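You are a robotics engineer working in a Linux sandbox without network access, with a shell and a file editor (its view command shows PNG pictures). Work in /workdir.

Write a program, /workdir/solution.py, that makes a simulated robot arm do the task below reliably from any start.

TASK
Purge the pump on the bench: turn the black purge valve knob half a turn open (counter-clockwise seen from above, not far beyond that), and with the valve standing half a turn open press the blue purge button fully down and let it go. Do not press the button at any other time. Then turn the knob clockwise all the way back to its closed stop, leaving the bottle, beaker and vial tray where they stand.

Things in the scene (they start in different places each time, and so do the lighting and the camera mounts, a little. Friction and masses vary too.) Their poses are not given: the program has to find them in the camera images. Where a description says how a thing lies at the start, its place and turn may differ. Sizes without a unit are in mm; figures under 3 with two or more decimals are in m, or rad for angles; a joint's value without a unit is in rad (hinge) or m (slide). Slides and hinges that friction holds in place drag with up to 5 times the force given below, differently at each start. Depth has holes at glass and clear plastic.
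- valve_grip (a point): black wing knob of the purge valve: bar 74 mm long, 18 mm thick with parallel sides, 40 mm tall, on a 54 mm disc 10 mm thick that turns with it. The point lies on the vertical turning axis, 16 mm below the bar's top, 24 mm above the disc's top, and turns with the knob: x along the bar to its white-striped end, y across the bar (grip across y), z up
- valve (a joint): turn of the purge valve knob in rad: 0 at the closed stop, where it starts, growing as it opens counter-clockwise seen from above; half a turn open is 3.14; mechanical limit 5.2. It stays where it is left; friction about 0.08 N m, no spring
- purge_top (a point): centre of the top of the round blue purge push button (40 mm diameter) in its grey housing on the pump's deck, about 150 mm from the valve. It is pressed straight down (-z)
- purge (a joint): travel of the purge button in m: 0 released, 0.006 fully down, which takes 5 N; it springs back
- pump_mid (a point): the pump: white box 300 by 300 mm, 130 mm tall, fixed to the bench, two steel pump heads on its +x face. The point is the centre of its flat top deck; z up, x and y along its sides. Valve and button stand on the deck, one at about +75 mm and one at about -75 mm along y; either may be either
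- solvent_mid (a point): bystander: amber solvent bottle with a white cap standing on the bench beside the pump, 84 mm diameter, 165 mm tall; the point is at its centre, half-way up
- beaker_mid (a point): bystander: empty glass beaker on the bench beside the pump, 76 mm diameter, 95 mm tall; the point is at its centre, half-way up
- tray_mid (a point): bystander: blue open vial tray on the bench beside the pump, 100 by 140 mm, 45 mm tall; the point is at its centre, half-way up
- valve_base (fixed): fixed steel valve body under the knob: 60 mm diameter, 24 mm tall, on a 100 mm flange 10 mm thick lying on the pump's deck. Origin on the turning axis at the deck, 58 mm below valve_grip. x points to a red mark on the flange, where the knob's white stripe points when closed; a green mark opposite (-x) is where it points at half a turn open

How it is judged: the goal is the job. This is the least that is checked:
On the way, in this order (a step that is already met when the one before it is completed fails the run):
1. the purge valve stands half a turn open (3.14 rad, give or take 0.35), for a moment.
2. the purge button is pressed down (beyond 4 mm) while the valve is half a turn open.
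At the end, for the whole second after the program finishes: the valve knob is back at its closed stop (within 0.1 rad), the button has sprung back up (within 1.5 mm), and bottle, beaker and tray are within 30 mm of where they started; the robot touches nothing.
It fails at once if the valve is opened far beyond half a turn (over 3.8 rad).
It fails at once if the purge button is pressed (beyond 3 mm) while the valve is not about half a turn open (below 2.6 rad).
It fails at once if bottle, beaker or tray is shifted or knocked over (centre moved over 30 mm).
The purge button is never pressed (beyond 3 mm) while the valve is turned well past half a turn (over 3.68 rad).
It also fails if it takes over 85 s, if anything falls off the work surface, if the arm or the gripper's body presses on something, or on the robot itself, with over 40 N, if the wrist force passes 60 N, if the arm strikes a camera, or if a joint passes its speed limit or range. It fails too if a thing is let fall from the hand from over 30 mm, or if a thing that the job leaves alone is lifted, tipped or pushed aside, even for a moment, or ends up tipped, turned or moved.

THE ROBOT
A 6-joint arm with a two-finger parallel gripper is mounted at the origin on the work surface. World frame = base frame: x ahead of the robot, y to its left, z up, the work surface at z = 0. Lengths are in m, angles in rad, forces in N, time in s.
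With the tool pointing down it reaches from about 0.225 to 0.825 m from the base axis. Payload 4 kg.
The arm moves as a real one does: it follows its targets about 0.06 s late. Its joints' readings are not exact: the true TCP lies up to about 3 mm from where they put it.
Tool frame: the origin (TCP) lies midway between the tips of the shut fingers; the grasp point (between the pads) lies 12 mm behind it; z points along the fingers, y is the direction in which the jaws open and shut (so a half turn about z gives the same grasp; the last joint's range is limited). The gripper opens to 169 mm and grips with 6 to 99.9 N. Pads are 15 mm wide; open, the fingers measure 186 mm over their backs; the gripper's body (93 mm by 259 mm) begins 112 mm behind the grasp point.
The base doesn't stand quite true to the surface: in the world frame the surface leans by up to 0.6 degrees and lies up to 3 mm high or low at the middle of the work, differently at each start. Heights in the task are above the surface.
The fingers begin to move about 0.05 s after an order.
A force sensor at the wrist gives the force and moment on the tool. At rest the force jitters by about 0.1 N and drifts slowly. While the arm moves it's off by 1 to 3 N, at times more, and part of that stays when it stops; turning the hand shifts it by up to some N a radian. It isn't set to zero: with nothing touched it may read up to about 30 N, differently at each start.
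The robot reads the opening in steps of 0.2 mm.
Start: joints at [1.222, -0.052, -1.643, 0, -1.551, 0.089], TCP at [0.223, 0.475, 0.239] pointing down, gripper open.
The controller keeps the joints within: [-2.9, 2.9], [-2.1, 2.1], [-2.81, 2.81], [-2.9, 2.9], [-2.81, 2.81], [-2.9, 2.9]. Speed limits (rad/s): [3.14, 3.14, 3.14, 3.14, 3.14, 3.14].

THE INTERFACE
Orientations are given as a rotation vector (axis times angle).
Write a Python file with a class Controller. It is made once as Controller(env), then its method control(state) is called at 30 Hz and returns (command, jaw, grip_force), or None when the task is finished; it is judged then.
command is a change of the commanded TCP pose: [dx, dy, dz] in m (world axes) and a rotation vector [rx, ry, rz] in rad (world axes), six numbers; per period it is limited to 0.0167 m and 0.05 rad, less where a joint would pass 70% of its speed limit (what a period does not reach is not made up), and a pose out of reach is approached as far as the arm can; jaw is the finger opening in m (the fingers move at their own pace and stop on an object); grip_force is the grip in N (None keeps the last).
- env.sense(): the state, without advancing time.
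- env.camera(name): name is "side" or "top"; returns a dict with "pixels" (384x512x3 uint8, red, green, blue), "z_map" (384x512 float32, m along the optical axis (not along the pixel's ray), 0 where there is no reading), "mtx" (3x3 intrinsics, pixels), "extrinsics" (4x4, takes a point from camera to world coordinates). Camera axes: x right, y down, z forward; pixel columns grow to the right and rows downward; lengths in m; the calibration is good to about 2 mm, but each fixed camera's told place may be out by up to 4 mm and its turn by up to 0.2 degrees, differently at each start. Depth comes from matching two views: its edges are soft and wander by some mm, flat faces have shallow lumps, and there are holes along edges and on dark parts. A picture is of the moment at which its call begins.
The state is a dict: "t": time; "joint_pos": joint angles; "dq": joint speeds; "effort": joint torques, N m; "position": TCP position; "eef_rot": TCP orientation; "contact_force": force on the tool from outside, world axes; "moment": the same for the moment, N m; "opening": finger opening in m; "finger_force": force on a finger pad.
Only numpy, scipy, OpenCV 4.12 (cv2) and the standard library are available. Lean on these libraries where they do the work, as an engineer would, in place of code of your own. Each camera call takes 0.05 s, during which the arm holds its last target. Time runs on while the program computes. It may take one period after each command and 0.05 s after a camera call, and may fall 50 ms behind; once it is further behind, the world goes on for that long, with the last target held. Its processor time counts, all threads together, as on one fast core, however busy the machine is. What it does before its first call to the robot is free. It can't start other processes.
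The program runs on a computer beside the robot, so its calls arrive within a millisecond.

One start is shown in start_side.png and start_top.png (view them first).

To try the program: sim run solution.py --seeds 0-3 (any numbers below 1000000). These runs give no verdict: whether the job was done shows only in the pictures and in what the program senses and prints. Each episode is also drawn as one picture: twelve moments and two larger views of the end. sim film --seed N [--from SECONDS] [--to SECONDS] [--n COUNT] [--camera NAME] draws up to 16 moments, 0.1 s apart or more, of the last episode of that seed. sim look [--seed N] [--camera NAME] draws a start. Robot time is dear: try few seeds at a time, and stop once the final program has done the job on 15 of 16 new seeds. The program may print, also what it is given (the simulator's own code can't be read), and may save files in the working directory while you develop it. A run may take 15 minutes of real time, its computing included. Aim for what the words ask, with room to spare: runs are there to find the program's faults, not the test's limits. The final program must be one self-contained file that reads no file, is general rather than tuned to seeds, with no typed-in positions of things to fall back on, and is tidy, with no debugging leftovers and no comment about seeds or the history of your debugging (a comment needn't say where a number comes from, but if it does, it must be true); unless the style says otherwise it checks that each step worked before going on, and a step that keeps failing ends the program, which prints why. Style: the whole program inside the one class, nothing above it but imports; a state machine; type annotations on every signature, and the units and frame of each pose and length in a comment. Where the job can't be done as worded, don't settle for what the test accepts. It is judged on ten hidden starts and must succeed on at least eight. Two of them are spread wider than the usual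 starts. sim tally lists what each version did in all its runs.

View /workdir/start_side.png

View /workdir/start_top.png

```bash
cd /workdir; ls -la; sim --help; sim run --help; sim look --help; sim film --help; nproc; python3 -V
```

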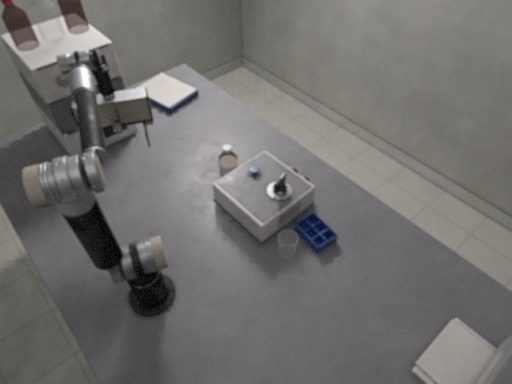

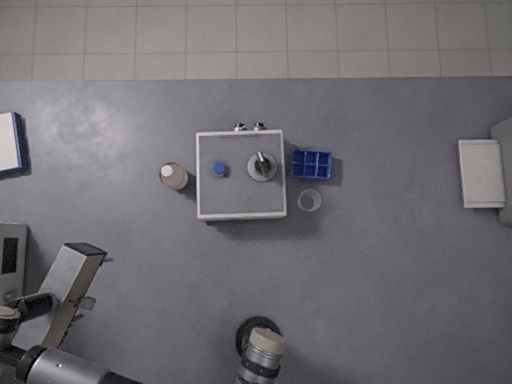

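```text
total 492
drwxr-xr-x  3 agent agent   4096 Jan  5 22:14 .
drwxr-xr-x 23 root  root    4096 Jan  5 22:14 ..
drwxr-xr-x  2 agent agent   4096 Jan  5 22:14 pics
-rw-r--r--  1 agent agent 248480 Jan  1  1970 start_side.png
-rw-r--r--  1 agent agent 240292 Jan  1  1970 start_top.png
usage: sim [-h] {run,look,film,tally} ...

positional arguments:
  {run,look,film,tally}

options:
  -h, --help            show this help message and exit
usage: sim run [-h] [--seeds SEEDS] [--film] program

positional arguments:
  program

options:
  -h, --help     show this help message and exit
  --seeds SEEDS
  --film
usage: sim look [-h] [--seed SEED] [--camera CAMERA]

options:
  -h, --help       show this help message and exit
  --seed SEED
  --camera CAMERA
usage: sim film [-h] [--seed SEED] [--from START] [--to STOP] [--n N]
                [--camera CAMERA]

options:
  -h, --help       show this help message and exit
  --seed SEED
  --from START
  --to STOP
  --n N
  --camera CAMERA
4
Python 3.13.15
```

```bash
cd /workdir; mkdir -p data; cat > grab.py <<'E'
import numpy as np, pickle, os
class Controller:
    def __init__(s, env):
        d={'state':env.sense(),'top':[env.camera('top') for _ in range(6)],'side':[env.camera('side') for _ in range(6)]}
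        import hashlib
        k=hashlib.md5(d['top'][0]['extrinsics'].tobytes()).hexdigest()[:6]
        pickle.dump(d,open(f'data/{k}.pkl','wb'))
        print('saved',k)
    def control(s,st): return None
E
sim run grab.py --seeds 0-7; ls data pics; sim tally
```

```text
seed 0: ran (1.9 s)
  peaks (forces smoothed over 0.04 s; joint_speed as a share of its limit): {'wrist_N': 0.02, 'joint_speed': 0.0}
  printed:
    saved 97c68b
seed 1: ran (1.9 s)
  peaks (forces smoothed over 0.04 s; joint_speed as a share of its limit): {'wrist_N': 0.04, 'joint_speed': 0.0}
  printed:
    saved 4e925a
seed 2: ran (1.9 s)
  peaks (forces smoothed over 0.04 s; joint_speed as a share of its limit): {'wrist_N': 0.01, 'joint_speed': 0.0}
  printed:
    saved 39cbd2
seed 3: ran (1.9 s)
  peaks (forces smoothed over 0.04 s; joint_speed as a share of its limit): {'wrist_N': 0.02, 'joint_speed': 0.0}
  printed:
    saved 69ad39
seed 4: ran (1.9 s)
  peaks (forces smoothed over 0.04 s; joint_speed as a share of its limit): {'wrist_N': 0.02, 'joint_speed': 0.0}
  printed:
    saved 251d3c
seed 5: ran (1.9 s)
  peaks (forces smoothed over 0.04 s; joint_speed as a share of its limit): {'wrist_N': 0.02, 'joint_speed': 0.0}
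  printed:
    saved 7abd31
seed 6: ran (1.9 s)
  peaks (forces smoothed over 0.04 s; joint_speed as a share of its limit): {'wrist_N': 0.08, 'joint_speed': 0.0}
  printed:
    saved 57b2d4
seed 7: ran (1.9 s)
  peaks (forces smoothed over 0.04 s; joint_speed as a share of its limit): {'wrist_N': 0.02, 'joint_speed': 0.0}
  printed:
    saved b46064
8 run
data:
251d3c.pkl
39cbd2.pkl
4e925a.pkl
57b2d4.pkl
69ad39.pkl
7abd31.pkl
97c68b.pkl
b46064.pkl

pics:
version 1, grab.py: 8 runs, on seeds 0-7; peak wrist force 0 N, highest fall 0 mm
The program as it stands hasn't run.
```

```bash
cd /workdir; i=0; for k in 97c68b 4e925a 39cbd2 69ad39 251d3c 7abd31 57b2d4 b46064; do mv data/$k.pkl data/s$i.pkl; i=$((i+1)); done
cat > v.py <<'E'
import pickle,numpy as np,cv2
np.set_printoptions(precision=4,suppress=True)
D=[pickle.load(open(f'data/s{i}.pkl','rb')) for i in range(8)]
print(D[0]['state'])
for c in('top','side'): print(D[0][c][0]['mtx'],D[0][c][0]['extrinsics'],D[1][c][0]['extrinsics'],sep='\n')
im=np.vstack([np.hstack([D[4*r+c]['top'][0]['pixels'] for c in range(4)]) for r in range(2)])
cv2.imwrite('a.png',im[...,::-1])
d=D[0]
rows=[]
for c,(x,y) in (('top',(180,110)),('side',(200,130))):
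    p=np.mean([f['pixels'] for f in d[c]],0).astype(np.uint8)[...,::-1]
    f=d[c][0];K=f['mtx'];T=f['extrinsics'];v,u=np.mgrid[:384,:512]
    out=[p]
    for f in d[c][:2]:
        z=f['z_map'];P=np.stack([(u-K[0,2])/K[0,0]*z,(v-K[1,2])/K[1,1]*z,z],-1)@T[:3,:3].T+T[:3,3]
        h=cv2.applyColorMap(np.clip((P[...,2]-.11)/.11*255,0,255).astype(np.uint8),cv2.COLORMAP_TURBO);h[z==0]=0
        out.append(h)
    rows.append(np.hstack([cv2.resize(o[y:y+120,x:x+120],None,fx=5,fy=5,interpolation=0) for o in out]))
cv2.imwrite('b.png',np.vstack(rows))
E
python3 v.py
```

View /workdir/a.png

View /workdir/b.png

```text
{'t': 0.0, 'joint_pos': array([ 1.2215, -0.05  , -1.6433,  0.0035, -1.5492,  0.0887]), 'dq': array([ 0.0008, -0.0003, -0.0006, -0.0006, -0.0007,  0.0001]), 'effort': array([ -0.025 , -20.5887,  26.6381,  -1.3524,  -0.0383,   0.0048]), 'position': array([0.2216, 0.4765, 0.237 ]), 'eef_rot': array([-2.6491, -1.6845,  0.0044]), 'contact_force': array([  5.0522,   9.8381, -16.487 ]), 'moment': array([ 0.2318, -0.2942, -0.1037]), 'finger_force': 0.0, 'opening': 0.169096}
[[344.7443   0.     252.2218]
 [  0.     344.7443 193.2922]
 [  0.       0.       1.    ]]
[[-0.0059 -0.9909  0.1344  0.341 ]
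 [-1.      0.0063  0.0027  0.0033]
 [-0.0035 -0.1344 -0.9909  1.2739]
 [ 0.      0.      0.      1.    ]]
[[-0.0201 -0.9906  0.1352  0.3365]
 [-0.9998  0.0201 -0.0011  0.0209]
 [-0.0016 -0.1351 -0.9908  1.295 ]
 [ 0.      0.      0.      1.    ]]
[[385.2257   0.     255.0067]
 [  0.     385.2257 191.382 ]
 [  0.       0.       1.    ]]
[[ 0.7675 -0.4816  0.423  -0.1286]
 [-0.641  -0.5791  0.5037 -0.7369]
 [ 0.0024 -0.6578 -0.7532  1.2549]
 [ 0.      0.      0.      1.    ]]
[[ 0.7495 -0.5176  0.4127 -0.1187]
 [-0.6616 -0.5637  0.4946 -0.7147]
 [-0.0234 -0.6437 -0.7649  1.2758]
 [ 0.      0.      0.      1.    ]]
```

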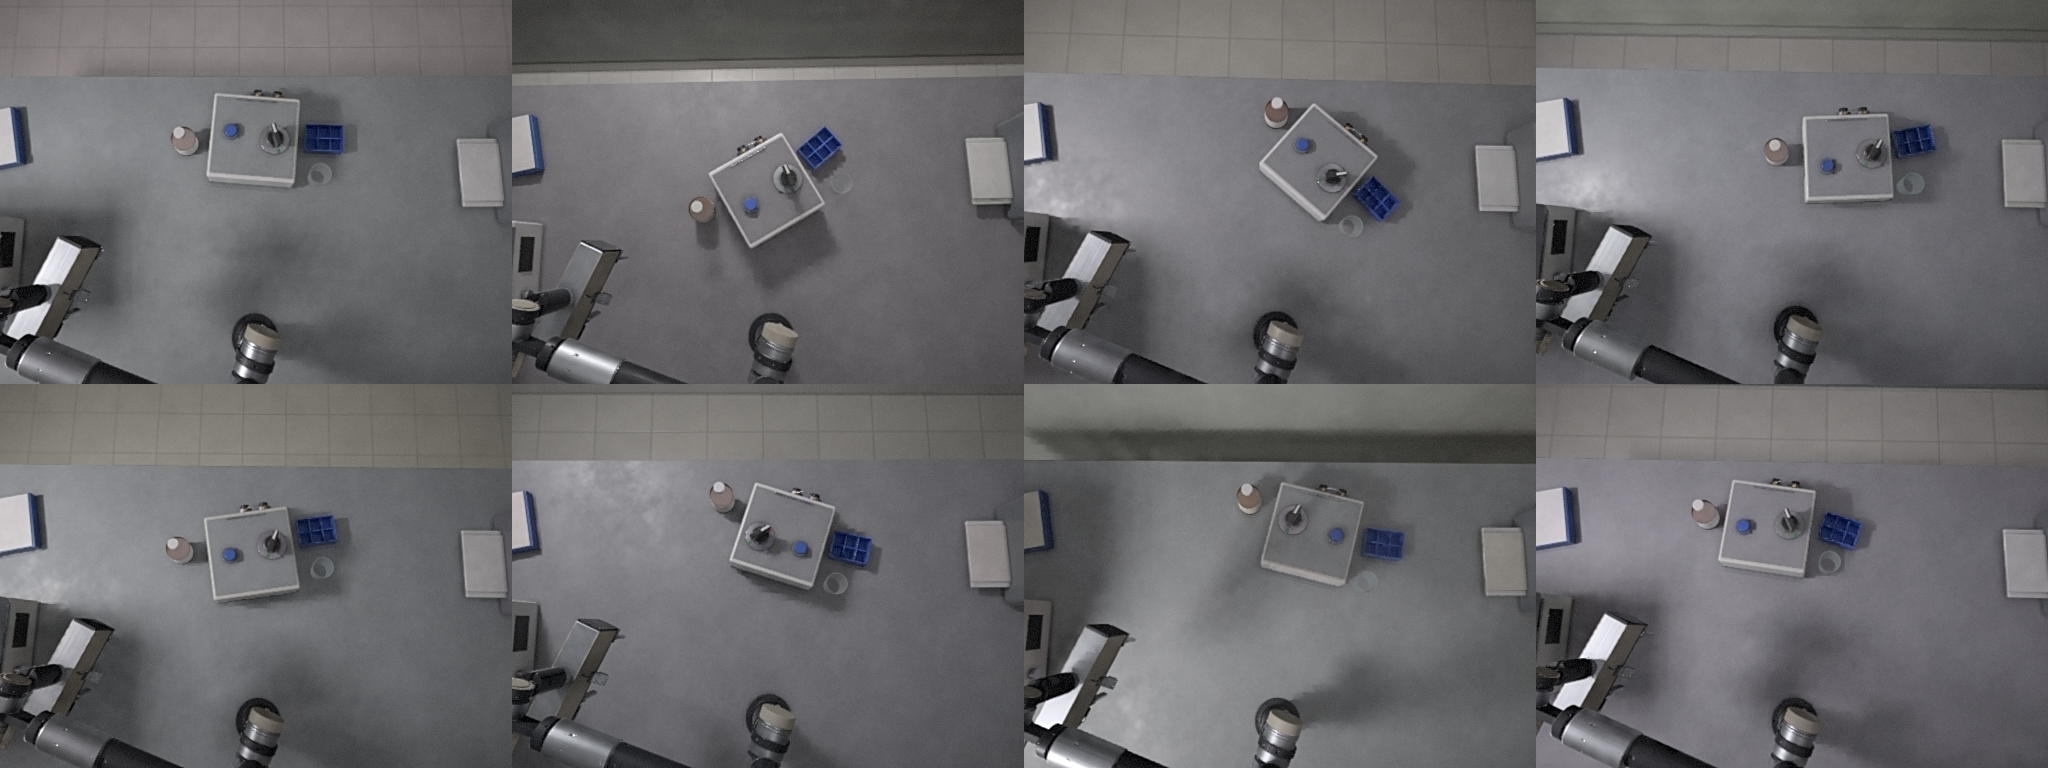

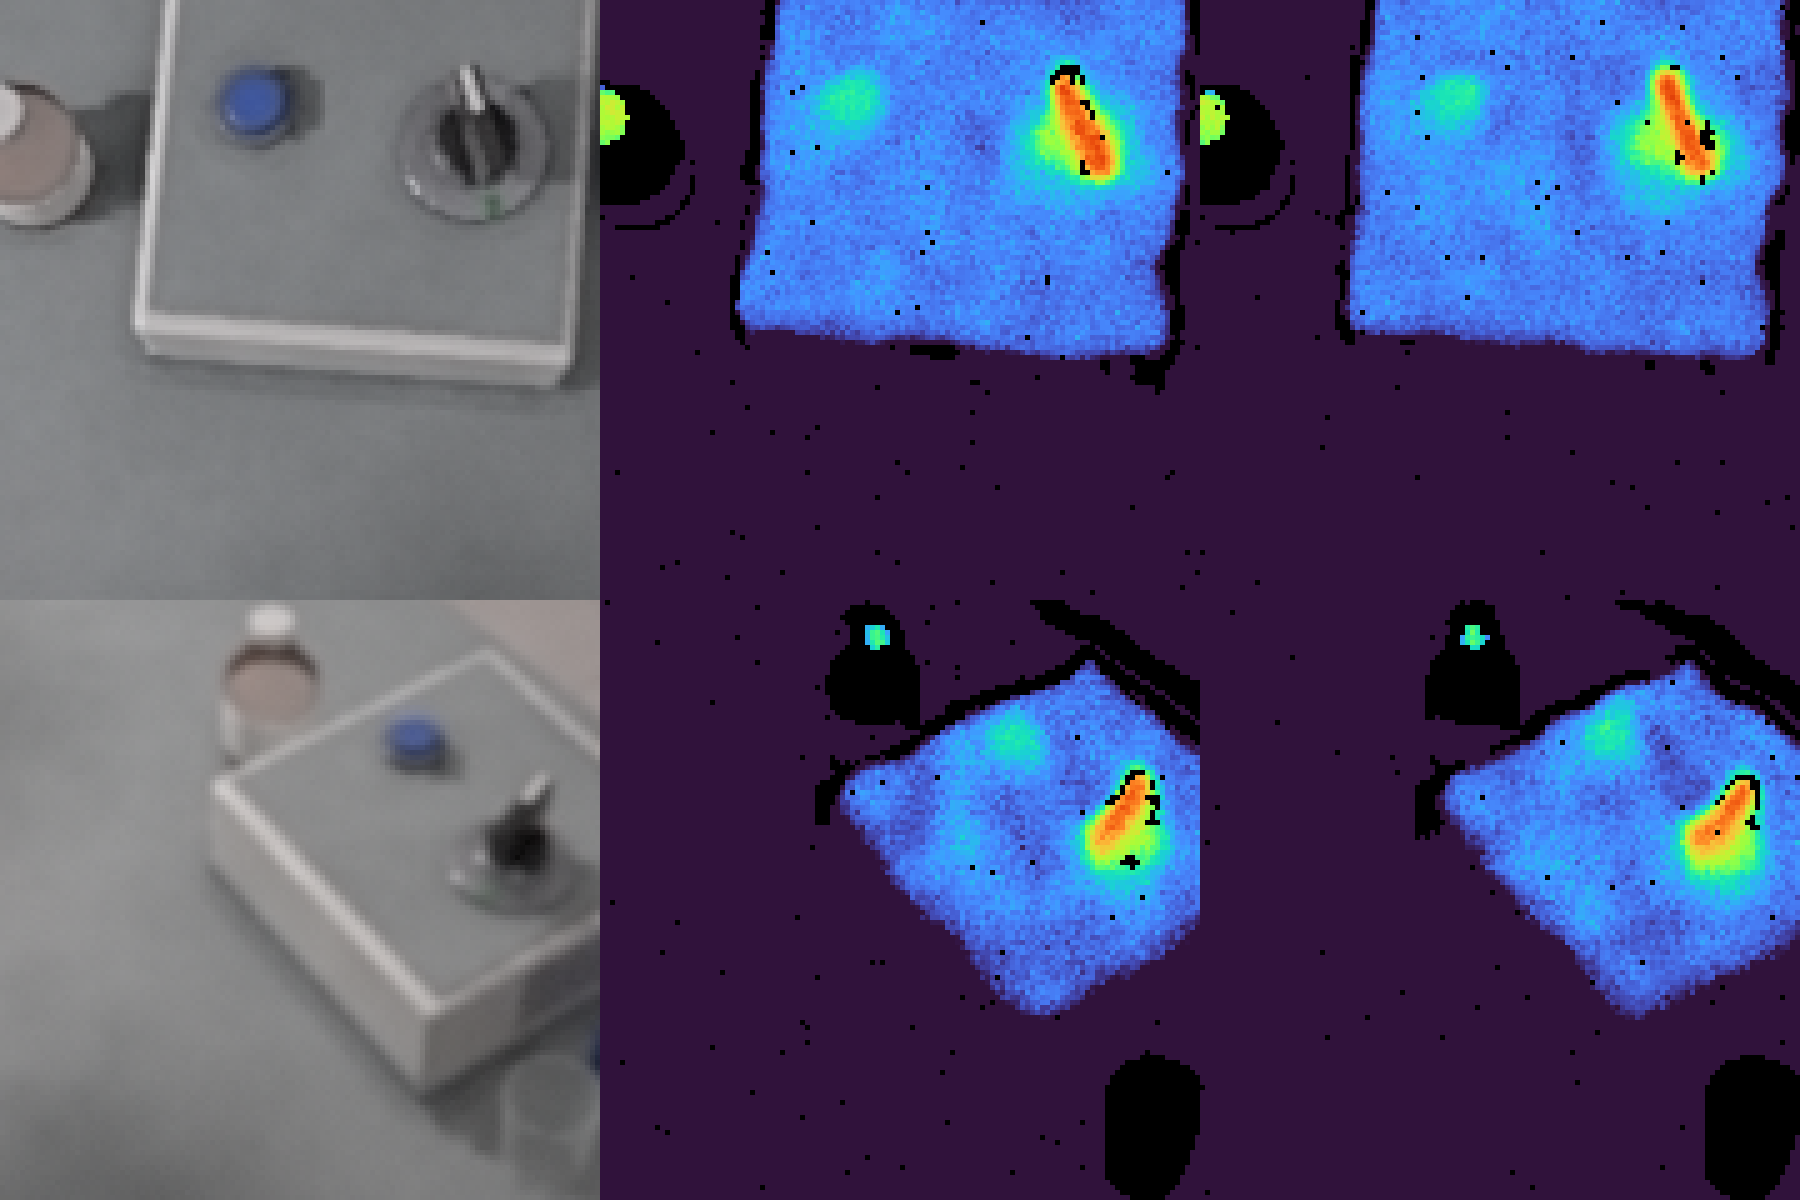

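```bash
cd /workdir; cat > v2.py <<'E'
import pickle,numpy as np,cv2
from scipy import ndimage as ni
np.set_printoptions(precision=4,suppress=True)
def cloud(F):
    Z=np.array([f['z_map'] for f in F]);n=(Z>0).sum(0);z=np.where(n>=2,Z.sum(0)/np.maximum(n,1),np.nan)
    K=F[0]['mtx'];T=F[0]['extrinsics'];v,u=np.mgrid[:384,:512]
    return np.stack([(u-K[0,2])/K[0,0]*z,(v-K[1,2])/K[1,1]*z,z],-1)@T[:3,:3].T+T[:3,3],np.mean([f['pixels'] for f in F],0)
cols=[]
for i in range(8):
    d=pickle.load(open(f'data/s{i}.pkl','rb'));col=[]
    for c in('top','side'):
        P,C=cloud(d[c])
        m=ni.binary_opening(abs(P[...,2]-.13)<.018,iterations=2);L,n=ni.label(m);k=np.argmax(np.bincount(L.ravel())[1:])+1
        m=L==k;r=cv2.minAreaRect(P[m][:,:2].astype('f4'));dz=np.median(P[m][:,2])
        a=np.radians(r[2]);Q=(P[...,:2]-r[0])@np.array([[np.cos(a),-np.sin(a)],[np.sin(a),np.cos(a)]])
        ins=(abs(Q)<.145).all(-1);h=P[...,2]-dz
        b=ins&(h>.058)&(h<.09);p=P[b];cen=p.mean(0);w,V=np.linalg.eigh(np.cov(p[:,:2].T));ax=V[:,1]
        s=(p[:,:2]-cen[:2])@ax;g=C[b].mean(1);br=[np.percentile(g[s*q>.008],85) for q in(1,-1)]
        if br[1]>br[0]:ax=-ax
        bl=ins&(C[...,2]>1.35*C[...,0])&(C[...,2]-C[...,0]>25)&(h>0)
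        print(i,c,np.array(r[0]),np.array(r[1]),round(dz,4),'bar',cen[:2],round(np.percentile(h[b],75),4),np.sqrt(12*w),round(np.arctan2(ax[1],ax[0]),3),np.round(br),b.sum(),'btn',P[bl].mean(0),round(np.percentile(h[bl],75),4),bl.sum())
        y,x=map(int,ni.center_of_mass(b))
        H=cv2.applyColorMap(np.clip(np.nan_to_num(h+.01)/.09*255,0,255).astype('u1'),cv2.COLORMAP_TURBO);H[np.isnan(h)]=0
        col+=[cv2.resize(o[y-20:y+20,x-20:x+20],None,fx=6,fy=6,interpolation=0) for o in(C.astype('u1')[...,::-1],H)]
        if c=='side' and i<3:
            t=P[(P[...,2]>.15)&(P[...,1]>.62)&(P[...,1]<1)&(abs(P[...,0])<.8)];print('  tall',np.percentile(t,[1,99],axis=0))
    cols.append(np.vstack(col))
cv2.imwrite('a.png',np.hstack(cols))
E
python3 v2.py
```

View /workdir/a.png

```text
0 top [ 0.6997 -0.0014] [0.2981 0.3073] 0.128 bar [ 0.6785 -0.0723] 0.0691 [0.0155 0.0644] 0.356 [ 57. 186.] 93 btn [0.712  0.0787 0.1421] 0.0188 151
0 side [ 0.6882 -0.0019] [0.3053 0.2995] 0.1266 bar [ 0.674 -0.071] 0.0665 [0.0168 0.0698] 0.302 [ 55. 165.] 59 btn [0.7036 0.0775 0.1455] 0.0215 58
  tall [[0.0771 0.7655 0.1597]
 [0.4151 0.9933 0.5031]]
1 top [0.5141 0.0152] [0.305 0.294] 0.1294 bar [ 0.5427 -0.0604] 0.068 [0.0167 0.0583] 0.451 [ 66. 189.] 90 btn [0.4579 0.0674 0.1474] 0.02 141
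1 side [0.5139 0.003 ] [0.2919 0.29  ] 0.121 bar [ 0.5495 -0.0736] 0.0639 [0.0172 0.0653] 0.362 [ 52. 119.] 51 btn [0.4603 0.0591 0.1443] 0.0262 71
  tall [[0.0864 0.7725 0.1609]
 [0.42   0.9958 0.4979]]
2 top [ 0.6217 -0.1409] [0.2987 0.3053] 0.1241 bar [ 0.5562 -0.1803] 0.0698 [0.0173 0.0625] -1.324 [ 58. 188.] 102 btn [ 0.669  -0.0786  0.1427] 0.0215 134
2 side [ 0.6262 -0.1352] [0.3109 0.3029] 0.1293 bar [ 0.5568 -0.174 ] 0.0678 [0.0196 0.0682] -1.49 [107. 160.] 75 btn [ 0.6673 -0.0742  0.1459] 0.0197 63
  tall [[0.0821 0.7942 0.1603]
 [0.4198 0.9934 0.5018]]
3 top [ 0.616  -0.1705] [0.3088 0.2971] 0.1329 bar [ 0.6102 -0.2429] 0.0712 [0.0179 0.0647] -0.432 [ 57. 172.] 104 btn [ 0.5712 -0.0951  0.1502] 0.0204 134
3 side [ 0.6146 -0.1694] [0.2948 0.2941] 0.1188 bar [ 0.6246 -0.2461] 0.0695 [0.025  0.0632] -0.327 [ 54. 156.] 104 btn [ 0.5725 -0.0962  0.1423] 0.0258 68
4 top [0.5936 0.0306] [0.3045 0.2957] 0.1346 bar [ 0.6087 -0.0402] 0.0694 [0.0153 0.0587] -0.308 [ 56. 188.] 83 btn [0.5752 0.1049 0.1516] 0.0193 140
4 side [0.5931 0.0336] [0.3081 0.3056] 0.1302 bar [ 0.6175 -0.0386] 0.0637 [0.0239 0.0704] -0.392 [ 67. 123.] 70 btn [0.574  0.1041 0.1495] 0.0214 51
5 top [ 0.6413 -0.0584] [0.2914 0.3071] 0.1297 bar [0.6267 0.0244] 0.072 [0.0202 0.0644] -1.093 [ 63. 192.] 112 btn [ 0.5827 -0.1125  0.1469] 0.0205 143
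5 side [ 0.6446 -0.0571] [0.3094 0.3118] 0.1335 bar [0.6295 0.0136] 0.0615 [0.0144 0.0598] -0.83 [ 32. 128.] 28 btn [ 0.5779 -0.1202  0.153 ] 0.0217 48
6 top [ 0.6673 -0.121 ] [0.2987 0.3163] 0.139 bar [ 0.6945 -0.0474] 0.0685 [0.0162 0.0655] -0.55 [ 62. 172.] 95 btn [ 0.644  -0.1935  0.1567] 0.02 130
6 side [ 0.6693 -0.1194] [0.3    0.3079] 0.1306 bar [ 0.7078 -0.0524] 0.0634 [0.0154 0.0544] -0.33 [20. 70.] 38 btn [ 0.6492 -0.1923  0.1482] 0.0192 61
7 top [0.6791 0.1061] [0.2972 0.306 ] 0.1268 bar [0.6732 0.0293] 0.0695 [0.0142 0.0683] 0.355 [ 65. 192.] 88 btn [0.664  0.1895 0.1444] 0.0213 152
7 side [0.6794 0.1105] [0.3208 0.3225] 0.1406 bar [0.6645 0.0283] 0.0675 [0.0173 0.0742] 0.494 [ 74. 167.] 53 btn [0.6503 0.1807 0.1624] 0.0247 50
```

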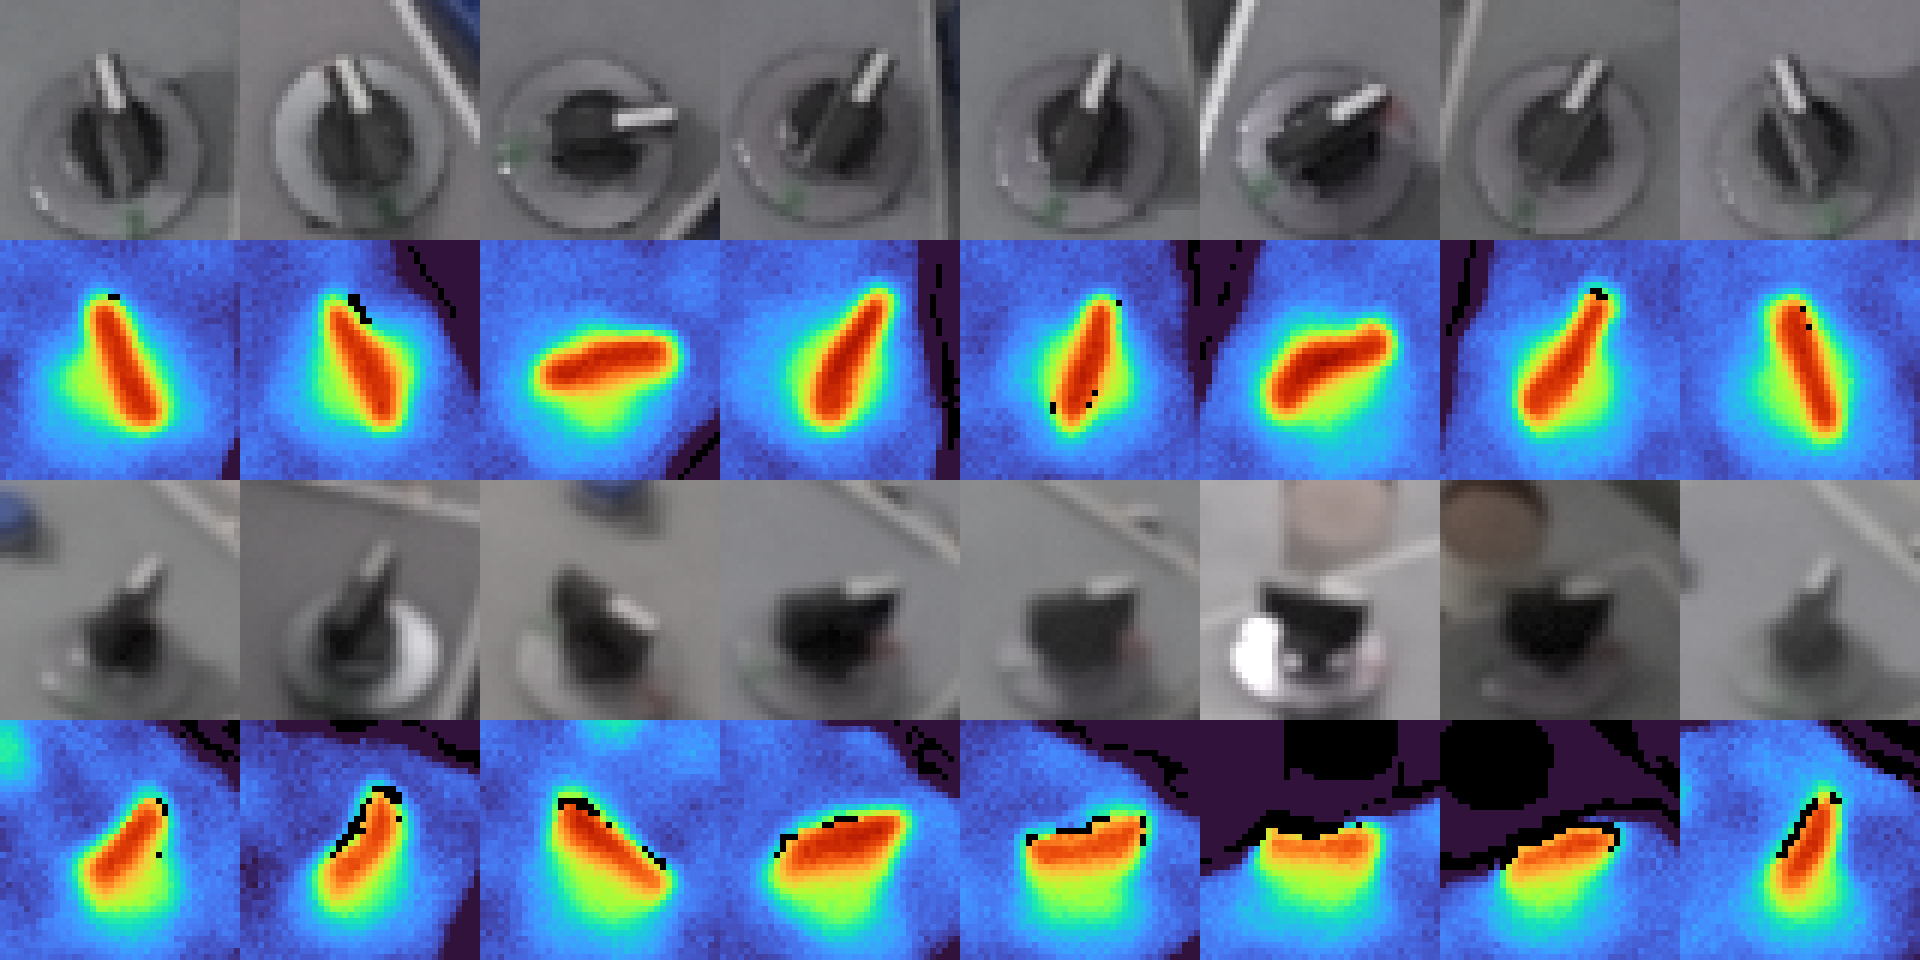

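```bash
cd /workdir; cat > solution.py <<'E'
from typing import Any, Callable, Optional

import cv2
import numpy as np
from scipy import ndimage
from scipy.spatial.transform import Rotation


class Controller:
    """Purges the pump: opens the valve half a turn, presses the button, closes the valve.

    A state machine; each `_state_*` method runs one control period of one state:

        survey -> stroke(s) -> inspect -> press -> stroke(s) -> inspect -> finished
        stroke = plan_stroke, lower, grip, clamp, turn, [seek_stop], relax, release
        press  = aim, find_button, push, hold, let_go

    Free moves between them go through `travel`. A half turn is split into two strokes
    when it does not fit into the last joint's range.

    Units are m, rad, s, N and N m. "World" is the robot's base frame. The tool always
    points down, so a pose is [x, y, z, yaw] of the TCP (m, m, m, rad; world), with yaw
    the unwrapped heading of the tool's x axis, counter-clockwise seen from above.
    """

    PERIOD = 1 / 30  # s

    # Sizes of the pump's parts.
    DECK_HEIGHT = 0.130  # m above the bench
    DECK_SIDE = 0.300  # m along the pump's x and y
    BAR_TOP = 0.074  # m above the deck
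    BAR_LENGTH = 0.074  # m along the knob's x
    BAR_WIDTH = 0.018  # m along the knob's y
    STRIPE_SPAN = (0.004, 0.035)  # m from the turning axis, along the knob's x
    STRIPE_WIDTH = 0.006  # m along the knob's y
    BUTTON_TRAVEL = 0.006  # m along world -z
    BUTTON_DISTANCE = 0.150  # m from the valve's axis, world xy

    # Vision.
    FRAMES = 6  # pictures averaged per look
    MAP_CELL = 0.001  # m per cell of the rectified view of the bar's top, knob frame
    MIN_MATCH = 0.6  # normalised correlation of the bar's top with its template

    # Motion.
    CLEARANCE = 0.035  # m of the TCP above the bar's top when travelling, world z
    GRIP_DEPTH = 0.024  # m of the TCP below the bar's top when gripping, world z
    JAW_OPEN = 0.056  # m along the tool's y
    WRIST_RANGE = 2.7  # rad, the last joint's range less a margin
    TRAVEL_SPEED = 0.45  # m/s
    LOWER_SPEED = 0.07  # m/s
    PROBE_SPEED = 0.010  # m/s
    TRAVEL_RATE = 1.4  # rad/s
    TURN_RATE = 0.8  # rad/s
    SEEK_RATE = 0.15  # rad/s
    STOP_WINDOW = 0.15  # rad either side of the closed heading in which the stop is sought
    ANGLE_TOLERANCE = 0.12  # rad of knob turn, as seen by the camera

    # Forces.
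    SOFT_GRIP = 10.0  # N
    FIRM_GRIP = 70.0  # N
    COMPLIANCE = 0.0003  # m/s of sideways give per N
    TOUCH_FORCE = 1.5  # N
    PRESS_FORCE = 11.0  # N
    BLOCKED_FORCE = 15.0  # N
    JAM_FORCE = 35.0  # N
    STOP_TORQUE = 0.3  # N m above the valve's running friction
    JAM_TORQUE = 1.3  # N m

    MAX_TRIES = 3
    TIME_LIMIT = 83.0  # s

    def __init__(self, env: Any) -> None:
        self.env = env
        self.sensed = env.sense()
        self.target = np.zeros(4)  # commanded pose (m, rad; world)
        self._adopt_measured_pose()
        self.lookout = self.target[:3].copy()  # m, world: here the arm hides nothing
        self.jaw = self.JAW_OPEN  # m along the tool's y
        self.grip_force = self.SOFT_GRIP  # N
        self._tare()

        self.deck_z = 0.0  # m, world
        self.valve_xy = np.zeros(2)  # m, world: the turning axis
        self.button = np.zeros(3)  # m, world: centre of the button's top
        self.closed_heading = 0.0  # rad, world: where the stripe points at the stop
        self.valve_angle = 0.0  # rad open from the stop
        self.purged = False
        self.stop_felt = False

        self.move_from = self.target.copy()  # pose (m, rad; world)
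        self.move_to = self.target.copy()  # pose (m, rad; world)
        self.move_time = 0.0  # s
        self.after_move: Optional[Callable[[], None]] = None
        self.closed_yaw = 0.0  # rad, world: tool yaw at the stop with the present grasp
        self.stroke_end = 0.0  # rad open from the stop
        self.last_stroke = False
        self.drag: list[float] = []  # N m about world z, felt during the stroke
        self.touch_z = 0.0  # m, world: TCP height on meeting the button

        self.failures: dict[str, int] = {}
        self.given_up = False
        self._enter(self._state_survey)

    def control(self, state: dict) -> Optional[tuple[np.ndarray, float, float]]:
        """Runs the current state and sends the change of the target pose."""
        self.sensed = state
        if state["t"] > self.TIME_LIMIT:
            print(f"Stopped: out of time in {self.state.__name__}.")
            return None
        self.state()
        if self.state is None:
            return None
        rotation = Rotation.from_euler("xz", [np.pi, self.target[3]])  # tool to world
        shift = self.target[:3] - self.sent_position  # m, world
        turn = (rotation * self.sent_rotation.inv()).as_rotvec()  # rad, world
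        self.sent_position, self.sent_rotation = self.target[:3].copy(), rotation
        return np.concatenate([shift, turn]), self.jaw, self.grip_force

    # ---------------------------------------------------------------- states: looking

    def _state_survey(self) -> None:
        """Finds the deck, the knob and the button."""
        view = self._look()
        try:
            on_deck, self.deck_z = self._find_deck(view)
            rough_xy = self._find_bar(view, on_deck)  # m, world
            self.valve_xy, self.closed_heading = self._match_knob(view, rough_xy)
            self.button = self._find_button(view, on_deck)
        except LookupError as error:
            self._retry("survey", str(error), self._state_survey)
            return
        self._enter(self._state_plan_stroke)

    def _state_withdraw(self) -> None:
        """Takes the arm out of the camera's view of the knob."""
        self._travel(np.append(self.lookout, self._free_yaw(self.lookout)), self._state_inspect)

    def _state_inspect(self) -> None:
        """Checks with the camera that the knob stands where it was meant to be turned."""
        try:
            _, heading = self._match_knob(self._look(), self.valve_xy)  # rad, world
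        except LookupError as error:
            self._retry("inspect", str(error), self._state_inspect)
            return
        self.valve_angle = np.pi / 2 + self._wrap(heading - self.closed_heading - np.pi / 2)
        wanted = 0.0 if self.purged else np.pi  # rad open from the stop
        if abs(self.valve_angle - wanted) > self.ANGLE_TOLERANCE:
            reason = f"the valve stands at {self.valve_angle:.2f} rad, not {wanted:.2f}"
            self._retry("set valve", reason, self._state_plan_stroke)
        elif self.purged:
            print("Done: the pump is purged and the valve is closed.")
            self._enter(None)
        else:
            self._enter(self._state_visit_button)

    # ------------------------------------------------------------------ states: valve

    def _state_plan_stroke(self) -> None:
        """Chooses a grasp that leaves the wrist room to turn, and goes above it."""
        furthest = -self.STOP_WINDOW if self.purged else np.pi  # rad open from the stop
        needed = furthest - self.valve_angle  # rad, counter-clockwise
        centre = self._wrist_centre(self.valve_xy)  # rad, world
        yaws = self.closed_heading + self.valve_angle + np.pi * np.arange(-4, 5)  # rad, world
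        yaws = yaws[np.abs(yaws - centre) <= self.WRIST_RANGE]
        self.last_stroke = bool(np.any(np.abs(yaws + needed - centre) <= self.WRIST_RANGE))
        if not self.last_stroke:
            needed /= 2
        yaws = yaws[np.abs(yaws + needed - centre) <= self.WRIST_RANGE]
        yaw = yaws[np.argmin(np.abs(yaws - self.target[3]))]  # rad, world
        self.closed_yaw = yaw - self.valve_angle
        self.stroke_end = max(self.valve_angle + needed, self.STOP_WINDOW)
        self.jaw = self.JAW_OPEN
        self._travel(np.array([*self.valve_xy, self._travel_z(), yaw]), self._state_lower)

    def _state_lower(self) -> None:
        """Lowers the open fingers either side of the bar."""
        grip_z = self.deck_z + self.BAR_TOP - self.GRIP_DEPTH  # m, world
        if np.linalg.norm(self._force()) > self.BLOCKED_FORCE:
            self._retry("grasp", "the fingers met something on the way down", self._state_withdraw)
        elif self.target[2] > grip_z:
            speed = self._ramp(self.target[2] - grip_z, self.LOWER_SPEED)  # m/s
            self.target[2] = max(grip_z, self.target[2] - speed * self.PERIOD)
        elif self._at_rest():
            self._tare()
            self._enter(self._state_grip)

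    def _state_grip(self) -> None:
        """Closes gently, letting the finger that touches first draw the hand to the bar."""
        self.grip_force = self.SOFT_GRIP
        self.jaw = self.JAW_OPEN * max(0.0, 1 - self._elapsed())
        self._comply()
        opening = self.sensed["opening"]  # m along the tool's y
        if self._elapsed() > 1.0 and abs(opening - self.BAR_WIDTH) < 0.002:
            self._enter(self._state_clamp)
        elif self._elapsed() > 6.0 or opening < self.BAR_WIDTH / 2:
            self._retry("grasp", f"the jaws stopped at {opening:.4f} m", self._state_withdraw)

    def _state_clamp(self) -> None:
        """Tightens the grip while the sideways load dies away."""
        self.grip_force = float(np.interp(self._elapsed(), [0, 0.4], [self.SOFT_GRIP, self.FIRM_GRIP]))
        self._comply()
        if self._elapsed() > 0.6:
            self.drag = []
            self._enter(self._state_turn)

    def _state_turn(self) -> None:
        """Turns the knob, giving way sideways and slowing when the sideways load grows."""
        self._comply()
        self.drag.append(self._torque())
        load = np.linalg.norm(self._force())  # N
        left = self.closed_yaw + self.stroke_end - self.target[3]  # rad, counter-clockwise
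        if load > self.JAM_FORCE or abs(self._torque()) > self.JAM_TORQUE:
            self._retry("turn", "the knob jammed", self._state_withdraw)
        elif abs(self.sensed["opening"] - self.BAR_WIDTH) > 0.004:
            self._retry("turn", "the bar slipped in the jaws", self._state_withdraw)
        elif abs(left) > 1e-6:
            rate = self._ramp(abs(left), self.TURN_RATE) * np.interp(load, [8, 25], [1, 0.15])  # rad/s
            self.target[3] += np.clip(left, -rate * self.PERIOD, rate * self.PERIOD)
        elif self.purged and self.last_stroke:
            self._enter(self._state_seek_stop)
        else:
            self._enter(self._state_relax)

    def _state_seek_stop(self) -> None:
        """Creeps clockwise until the torque rises above the running friction."""
        self._comply()
        if self._torque() - abs(np.median(self.drag[-30:])) > self.STOP_TORQUE:
            self._enter(self._state_relax)
        elif self.target[3] < self.closed_yaw - self.STOP_WINDOW:
            self._retry("close", "the closed stop was not felt", self._state_withdraw)
        else:
            self.target[3] -= self.SEEK_RATE * self.PERIOD

    def _state_relax(self) -> None:
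        """Lets the arm settle and unload so that letting go does not nudge the knob."""
        self._comply()
        if self._elapsed() > 0.4:
            self.valve_angle = self._pose()[3] - self.closed_yaw
            self.valve_xy = self._pose()[:2]
            self._release(self._state_withdraw if self.last_stroke else self._state_plan_stroke)

    def _state_release(self) -> None:
        """Waits for the jaws to open, then rises to the travelling height."""
        if self.sensed["opening"] > self.jaw - 0.004:
            raised = self.target.copy()  # pose (m, rad; world)
            raised[2] = max(raised[2], self._travel_z())
            self._travel(raised, self.after_move)
        elif self._elapsed() > 3.0:
            print("Stopped: the jaws do not open.")
            self._enter(None)

    # ----------------------------------------------------------------- states: button

    def _state_visit_button(self) -> None:
        """Shuts the fingers and goes above the button."""
        self.jaw, self.grip_force = 0.0, self.SOFT_GRIP
        above = np.array([*self.button[:2], self._travel_z(), self._free_yaw(self.button)])  # pose (m, rad; world)
        self._travel(above, self._state_aim)

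    def _state_aim(self) -> None:
        """Comes straight down to just above the button."""
        gap = 0.016  # m, world z
        near = np.array([*self.button[:2], self.button[2] + gap, self.target[3]])  # pose (m, rad; world)
        self._travel(near, self._state_find_button)

    def _state_find_button(self) -> None:
        """Creeps down until the fingertips meet the button."""
        if self._force()[2] > self.TOUCH_FORCE:
            self.touch_z = self._pose()[2]
            self._enter(self._state_push)
        elif self.target[2] < self.button[2] - 0.018:
            self._retry("press", "the button was not felt", self._state_visit_button)
        else:
            self.target[2] -= self.PROBE_SPEED * self.PERIOD

    def _state_push(self) -> None:
        """Pushes until the force is well above what the button's spring can give."""
        if self._force()[2] > self.PRESS_FORCE:
            self._enter(self._state_hold)
        elif self.target[2] < self.button[2] - 0.024:
            self._retry("press", "the button did not bottom out", self._state_visit_button)
        else:
            self.target[2] -= self.PROBE_SPEED / 2 * self.PERIOD

    def _state_hold(self) -> None:
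        """Holds the button down for a moment."""
        if self._elapsed() > 0.5:
            self._release(self._state_plan_stroke)

    # ------------------------------------------------------------ states: free motion

    def _state_travel(self) -> None:
        """Moves smoothly in a straight line, and checks that the arm has arrived."""
        phase = min(1.0, self._elapsed() / self.move_time)
        self.target = self.move_from + (self.move_to - self.move_from) * (1 - np.cos(np.pi * phase)) / 2
        if phase < 1.0 or not self._at_rest():
            return
        miss = self._pose() - self.move_to  # m, rad; world
        if np.linalg.norm(miss[:3]) < 0.003 and abs(miss[3]) < 0.02:
            self._tare()
            self._enter(self.after_move)
        elif self._may_retry("travel", f"the arm missed its goal by {np.round(miss, 3)}"):
            self._adopt_measured_pose()
            self._travel(self.move_to, self.after_move)
        else:
            self._enter(None)

    # -------------------------------------------------------------------- transitions

    def _enter(self, state: Optional[Callable[[], None]]) -> None:
        """Switches state; None ends the program."""
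        self.state = state
        self.entered = self.sensed["t"]  # s

    def _elapsed(self) -> float:
        """Time spent in the current state (s)."""
        return self.sensed["t"] - self.entered

    def _travel(self, goal: np.ndarray, then: Optional[Callable[[], None]]) -> None:
        """Starts a free move to the pose `goal` (m, rad; world), followed by state `then`."""
        self.move_from, self.move_to, self.after_move = self.target.copy(), goal, then
        distance = np.linalg.norm(goal[:3] - self.target[:3])  # m, world
        cruise = max(distance / self.TRAVEL_SPEED, abs(goal[3] - self.target[3]) / self.TRAVEL_RATE)  # s
        self.move_time = max(0.7, cruise * np.pi / 2)
        self._enter(self._state_travel)

    def _release(self, then: Optional[Callable[[], None]]) -> None:
        """Lets go of whatever is touched and rises clear, followed by state `then`."""
        if self.sensed["opening"] > self.BAR_WIDTH / 2:
            self.jaw = self.JAW_OPEN
        self.after_move = then
        self._enter(self._state_release)

    def _may_retry(self, step: str, reason: str) -> bool:
        """Reports and counts a failure of `step`; tells whether it may be tried again."""
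        self.failures[step] = self.failures.get(step, 0) + 1
        again = self.failures[step] < self.MAX_TRIES
        print(f"{'Retrying' if again else 'Stopped'}: step '{step}' failed: {reason}.")
        return again

    def _retry(self, step: str, reason: str, resume: Callable[[], None]) -> None:
        """Backs off after a failure, then resumes, or ends if the step keeps failing."""
        self._release(resume if self._may_retry(step, reason) else None)

    # ---------------------------------------------------------------------------- arm

    @staticmethod
    def _wrap(angle: float) -> float:
        """The same angle within [-pi, pi) (rad)."""
        return (angle + np.pi) % (2 * np.pi) - np.pi

    def _pose(self) -> np.ndarray:
        """The measured pose (m, rad; world)."""
        x_axis = Rotation.from_rotvec(self.sensed["eef_rot"]).apply([1, 0, 0])  # world
        yaw = self.target[3] + self._wrap(np.arctan2(x_axis[1], x_axis[0]) - self.target[3])  # rad, world
        return np.append(self.sensed["position"], yaw)

    def _adopt_measured_pose(self) -> None:
        """Takes the measured pose as the commanded one; valid at rest in free air."""
        self.target = self._pose()
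        self.sent_position = self.target[:3].copy()  # m, world
        self.sent_rotation = Rotation.from_rotvec(self.sensed["eef_rot"])  # tool to world

    def _at_rest(self) -> bool:
        """Whether every joint has all but stopped."""
        return bool(np.max(np.abs(self.sensed["dq"])) < 0.01)

    def _travel_z(self) -> float:
        """TCP height that clears the knob and everything beside the pump (m, world)."""
        return self.deck_z + self.BAR_TOP + self.CLEARANCE

    def _wrist_centre(self, place: np.ndarray) -> float:
        """Tool yaw (rad, world) that centres the last joint with the TCP over `place` (m, world)."""
        pose = self._pose()  # m, rad; world
        swing = np.arctan2(place[1], place[0]) - np.arctan2(pose[1], pose[0])  # rad about world z
        return pose[3] + self.sensed["joint_pos"][5] + swing

    def _free_yaw(self, place: np.ndarray) -> float:
        """Tool yaw (rad, world) nearest the present one that the wrist allows over `place` (m, world)."""
        centre = self._wrist_centre(place)  # rad, world
        return float(np.clip(self.target[3], centre - self.WRIST_RANGE, centre + self.WRIST_RANGE))

    def _ramp(self, left: float, top_speed: float) -> float:
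        """Speed that eases in on entering a state and out as `left` (m or rad) runs out."""
        acceleration = top_speed / 0.3  # m/s^2 or rad/s^2
        return min(top_speed, acceleration * self._elapsed(), np.sqrt(2 * acceleration * left))

    def _tare(self) -> None:
        """Zeroes the wrist sensor; the tool must be touching nothing."""
        self.force_zero = np.array(self.sensed["contact_force"])  # N, world
        self.torque_zero = self.sensed["moment"][2]  # N m about world z

    def _force(self) -> np.ndarray:
        """Force on the tool (N, world)."""
        return self.sensed["contact_force"] - self.force_zero

    def _torque(self) -> float:
        """Moment on the tool (N m about world z)."""
        return self.sensed["moment"][2] - self.torque_zero

    def _comply(self) -> None:
        """Gives way to the sideways force, which keeps the hand on the valve's axis."""
        self.target[:2] += self.COMPLIANCE * self._force()[:2] * self.PERIOD

    # ------------------------------------------------------------------------- vision

    def _look(self) -> dict:
        """Averaged top view: colour, a point per pixel (m, world; NaN in holes), calibration."""
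        frames = [self.env.camera("top") for _ in range(self.FRAMES)]
        depths = np.array([frame["z_map"] for frame in frames])  # m along the camera's z
        readings = np.count_nonzero(depths, axis=0)
        depth = np.where(readings > 0, depths.sum(axis=0) / np.maximum(readings, 1), np.nan)
        intrinsics, to_world = frames[0]["mtx"], frames[0]["extrinsics"]
        rows, columns = np.indices(depth.shape)
        pixel_to_ray = to_world[:3, :3] @ np.linalg.inv(intrinsics)
        rays = np.dstack([columns, rows, np.ones(depth.shape)]) @ pixel_to_ray.T  # world
        eye = to_world[:3, 3]  # m, world
        return {
            "colour": np.mean([frame["pixels"] for frame in frames], axis=0, dtype=np.float32),
            "points": eye + rays * depth[..., None],
            "eye": eye,
            "ray_to_pixel": np.linalg.inv(pixel_to_ray),
        }

    @staticmethod
    def _blobs(mask: np.ndarray, min_pixels: int) -> list[np.ndarray]:
        """Masks of the connected regions of at least `min_pixels`, largest first."""
        labels, _ = ndimage.label(mask)
        sizes = np.bincount(labels.ravel())[1:]
        return [labels == index + 1 for index in np.argsort(-sizes) if sizes[index] >= min_pixels]

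    def _find_deck(self, view: dict) -> tuple[np.ndarray, float]:
        """The mask of all that lies within the deck's outline, and the deck's z (m, world)."""
        points = view["points"]  # m, world
        level = ndimage.binary_opening(np.abs(points[..., 2] - self.DECK_HEIGHT) < 0.02, iterations=2)
        for blob in self._blobs(level, 2000):
            centre, sides, degrees = cv2.minAreaRect(points[blob][:, :2].astype(np.float32))  # m, world
            if np.allclose(sides, self.DECK_SIDE, atol=0.05):
                axes = Rotation.from_euler("z", degrees, degrees=True).as_matrix()[:2, :2]
                local = (points[..., :2] - centre) @ axes  # m from the deck's centre, along its sides
                # The camera's calibration and the bench's level err about equally.
                deck_z = (np.median(points[blob][:, 2]) + self.DECK_HEIGHT) / 2  # m, world
                return np.all(np.abs(local) < self.DECK_SIDE / 2, axis=-1), float(deck_z)
        raise LookupError("the pump's deck is not in view")

    def _find_bar(self, view: dict, on_deck: np.ndarray) -> np.ndarray:
        """Rough xy of the knob's bar, the tallest thing on the deck (m, world)."""
        tall = np.abs(view["points"][..., 2] - self.deck_z - self.BAR_TOP) < 0.024
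        blobs = self._blobs(on_deck & tall, 20)
        if not blobs:
            raise LookupError("no knob stands on the deck")
        return view["points"][blobs[0]][:, :2].mean(axis=0)

    def _find_button(self, view: dict, on_deck: np.ndarray) -> np.ndarray:
        """Centre of the blue button's top (m, world)."""
        red, green, blue = np.moveaxis(view["colour"], -1, 0)
        points = view["points"]  # m, world
        height = points[..., 2] - np.median(points[on_deck][:, 2])  # m above the deck
        for blob in self._blobs(on_deck & (height > 0) & (blue > 1.3 * np.maximum(red, green) + 5), 40):
            xy = points[blob][:, :2].mean(axis=0)  # m, world
            if abs(np.linalg.norm(xy - self.valve_xy) - self.BUTTON_DISTANCE) < 0.06:
                return np.append(xy, self.deck_z + np.percentile(height[blob], 85))
        raise LookupError("no blue button stands on the deck")

    def _bar_template(self) -> np.ndarray:
        """The bar's top with its stripe, less its edges, blurred as the camera sees it."""
        half = np.round((np.array([self.BAR_WIDTH, self.BAR_LENGTH]) / 2 - 0.001) / self.MAP_CELL)  # cells
        y, x = np.mgrid[-half[0]:half[0] + 1, -half[1]:half[1] + 1] * self.MAP_CELL  # m, knob frame
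        stripe = (x >= self.STRIPE_SPAN[0]) & (x <= self.STRIPE_SPAN[1]) & (np.abs(y) <= self.STRIPE_WIDTH / 2)
        return ndimage.gaussian_filter(stripe.astype(np.float32), 2.0, mode="constant")

    def _match_knob(self, view: dict, near_xy: np.ndarray) -> tuple[np.ndarray, float]:
        """The knob's axis (xy; m, world) near `near_xy` (m, world) and its stripe's heading (rad, world)."""
        grey = view["colour"].mean(axis=-1)
        template = self._bar_template()
        slack = 16  # cells searched either side of near_xy
        size = np.array(template.shape[::-1]) + 2 * slack  # cells
        middle = np.append(near_xy, self.deck_z + self.BAR_TOP)  # m, world
        matches = []
        for heading in np.radians(np.arange(-180, 180)):  # rad, world
            cell = Rotation.from_euler("z", heading).as_matrix()[:, :2] * self.MAP_CELL  # m, world
            corner = middle - cell @ (size - 1) / 2  # m, world
            cell_to_pixel = view["ray_to_pixel"] @ np.column_stack([cell, corner - view["eye"]])
            patch = cv2.warpPerspective(grey, cell_to_pixel, size, flags=cv2.INTER_CUBIC | cv2.WARP_INVERSE_MAP)
            _, score, _, place = cv2.minMaxLoc(cv2.matchTemplate(patch, template, cv2.TM_CCOEFF_NORMED))
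            matches.append((score, heading, near_xy + cell[:2] @ (np.array(place) - slack)))
        score, heading, axis_xy = max(matches)
        if score < self.MIN_MATCH:
            raise LookupError("the knob's white stripe is not in view")
        return axis_xy, float(heading)
E
cat > tv.py <<'E'
import pickle,numpy as np,time,sys,glob
import solution
from solution import Controller
np.set_printoptions(precision=4,suppress=True)
def mx(*a):
    r=max(*a)
    if len(a)==1:
        print('  score',round(r[0],3),'other',round(max(m[0] for m in a[0] if abs(Controller._wrap(m[1]-r[1]))>.5),3),end=' ')
    return r
solution.max=mx
class Env:
    def __init__(s,d): s.d=d;s.i=0
    def sense(s): return s.d['state']
    def camera(s,n): s.i+=1;return s.d[n][s.i%6]
for i in range(8):
    c=Controller(Env(pickle.load(open(f'data/s{i}.pkl','rb'))));t=time.process_time();c._state_survey()
    print(i,c.valve_xy,round(c.closed_heading,3),c.button,round(c.deck_z,4),round(time.process_time()-t,2))
E
python3 tv.py
cat > tail.txt <<'E'

import pickle as _pk, hashlib as _h
_Base = Controller
class Controller(_Base):
    def __init__(s, env):
        s.log=[]; s.views=[]; s.key=None
        super().__init__(env)
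    def _look(s):
        v=super()._look(); s.views.append({k:v[k] for k in('colour','eye','ray_to_pixel')})
        s.key=_h.md5(v['eye'].tobytes()).hexdigest()[:6]; return v
    def _match_knob(s,v,n):
        r=super()._match_knob(v,n); print('t %.1f knob'%s.sensed['t'],r[0].round(4),'near',n.round(4),'hd %.3f rel %.3f felt %.3f'%(r[1],(r[1]-s.closed_heading+1)%(2*np.pi)-1,s.valve_angle)); return r
    def control(s,st):
        n=s.state.__name__[7:]
        r=super().control(st)
        s.log.append((n,st,s.target.copy(),s._pose(),s._force(),s._torque()))
        if r is None:
            _pk.dump(dict(log=s.log,views=s.views,button=s.button,deck=s.deck_z),open(f'data/log_{s.key}.pkl','wb')); print('log',s.key,'q6max %.2f'%max(abs(l[1]['joint_pos'][5]) for l in s.log))
        return r
E
```

```text
  score 0.948 other 0.635 0 [ 0.6817 -0.0705] 0.332 [0.7113 0.0777 0.149 ] 0.129 0.16
  score 0.96 other 0.684 1 [ 0.5466 -0.0602] 0.367 [0.4571 0.0665 0.1504] 0.1297 0.15
  score 0.961 other 0.643 2 [ 0.5551 -0.181 ] -1.396 [ 0.6685 -0.0792  0.1491] 0.127 0.14
  score 0.965 other 0.606 3 [ 0.6184 -0.2458] -0.506 [ 0.5705 -0.097   0.1528] 0.1315 0.13
  score 0.968 other 0.653 4 [ 0.6135 -0.0393] -0.332 [0.5745 0.1027 0.1522] 0.1323 0.14
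  score 0.949 other 0.679 5 [0.6283 0.0226] -1.012 [ 0.5823 -0.1132  0.1514] 0.1298 0.14
  score 0.977 other 0.638 6 [ 0.6994 -0.0473] -0.541 [ 0.6441 -0.1939  0.1552] 0.1345 0.14
  score 0.944 other 0.641 7 [0.6742 0.0316] 0.436 [0.6638 0.1885 0.1501] 0.1284 0.14
```

```bash
cd /workdir; python3 - <<'E'
s=open('solution.py').read()
s=s.replace('''> 0.5:
            self._release''','''> 0.5:
            self.purged = True
            self._release''').replace("MIN_MATCH = 0.6","MIN_MATCH = 0.75").replace("        self.stop_felt = False\n","").replace("        self.given_up = False\n","")
open('solution.py','w').write(s)
E
cat > pl.py <<'E'
import pickle,sys,numpy as np,itertools
np.set_printoptions(precision=1,suppress=True,linewidth=200,floatmode='fixed')
d=pickle.load(open(f'data/log_{sys.argv[1]}.pkl','rb'));step=int(sys.argv[2]);want=sys.argv[3:]
for n,g in itertools.groupby(d['log'],key=lambda l:l[0]):
    g=list(g);print('==',n,'%.2f-%.2f'%(g[0][1]['t'],g[-1][1]['t']),'maxF %.1f'%max(np.linalg.norm(l[4]) for l in g))
    if n in want:
        for _,st,tg,p,F,M in g[::step]: print('  %.2f'%st['t'],p[:3]*1e3,'err',(tg-p)[:3]*1e3,'yaw %.3f %.3f'%(p[3],tg[3]-p[3]),'F',F,'M %.3f'%M,'op %.1f ff %.1f'%(st['opening']*1e3,st['finger_force']))
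E
cat solution.py tail.txt > dev.py; sim run dev.py --seeds 0; ls pics data
```

```text
seed 0: ran (54.12 s, 0.05 s of it while the program computed)
  peaks (forces smoothed over 0.04 s; joint_speed as a share of its limit): {'wrist_N': 12.35, 'joint_speed': 0.45}
  printed:
    t 0.0 knob [ 0.6817 -0.0705] near [ 0.6783 -0.0727] hd 0.332 rel 0.332 felt 0.000
    t 22.9 knob [ 0.6802 -0.0698] near [ 0.6747 -0.0725] hd -2.845 rel 3.107 felt 3.139
    t 52.5 knob [ 0.682  -0.0702] near [ 0.6792 -0.0711] hd 0.314 rel -0.017 felt -0.063
    Done: the pump is purged and the valve is closed.
    log 60d6d1 q6max 1.94
seed 0 drawn, picture: /workdir/pics/film_9_0.png
1 run
data:
log_60d6d1.pkl
s0.pkl
s1.pkl
s2.pkl
s3.pkl
s4.pkl
s5.pkl
s6.pkl
s7.pkl

pics:
film_9_0.png
```

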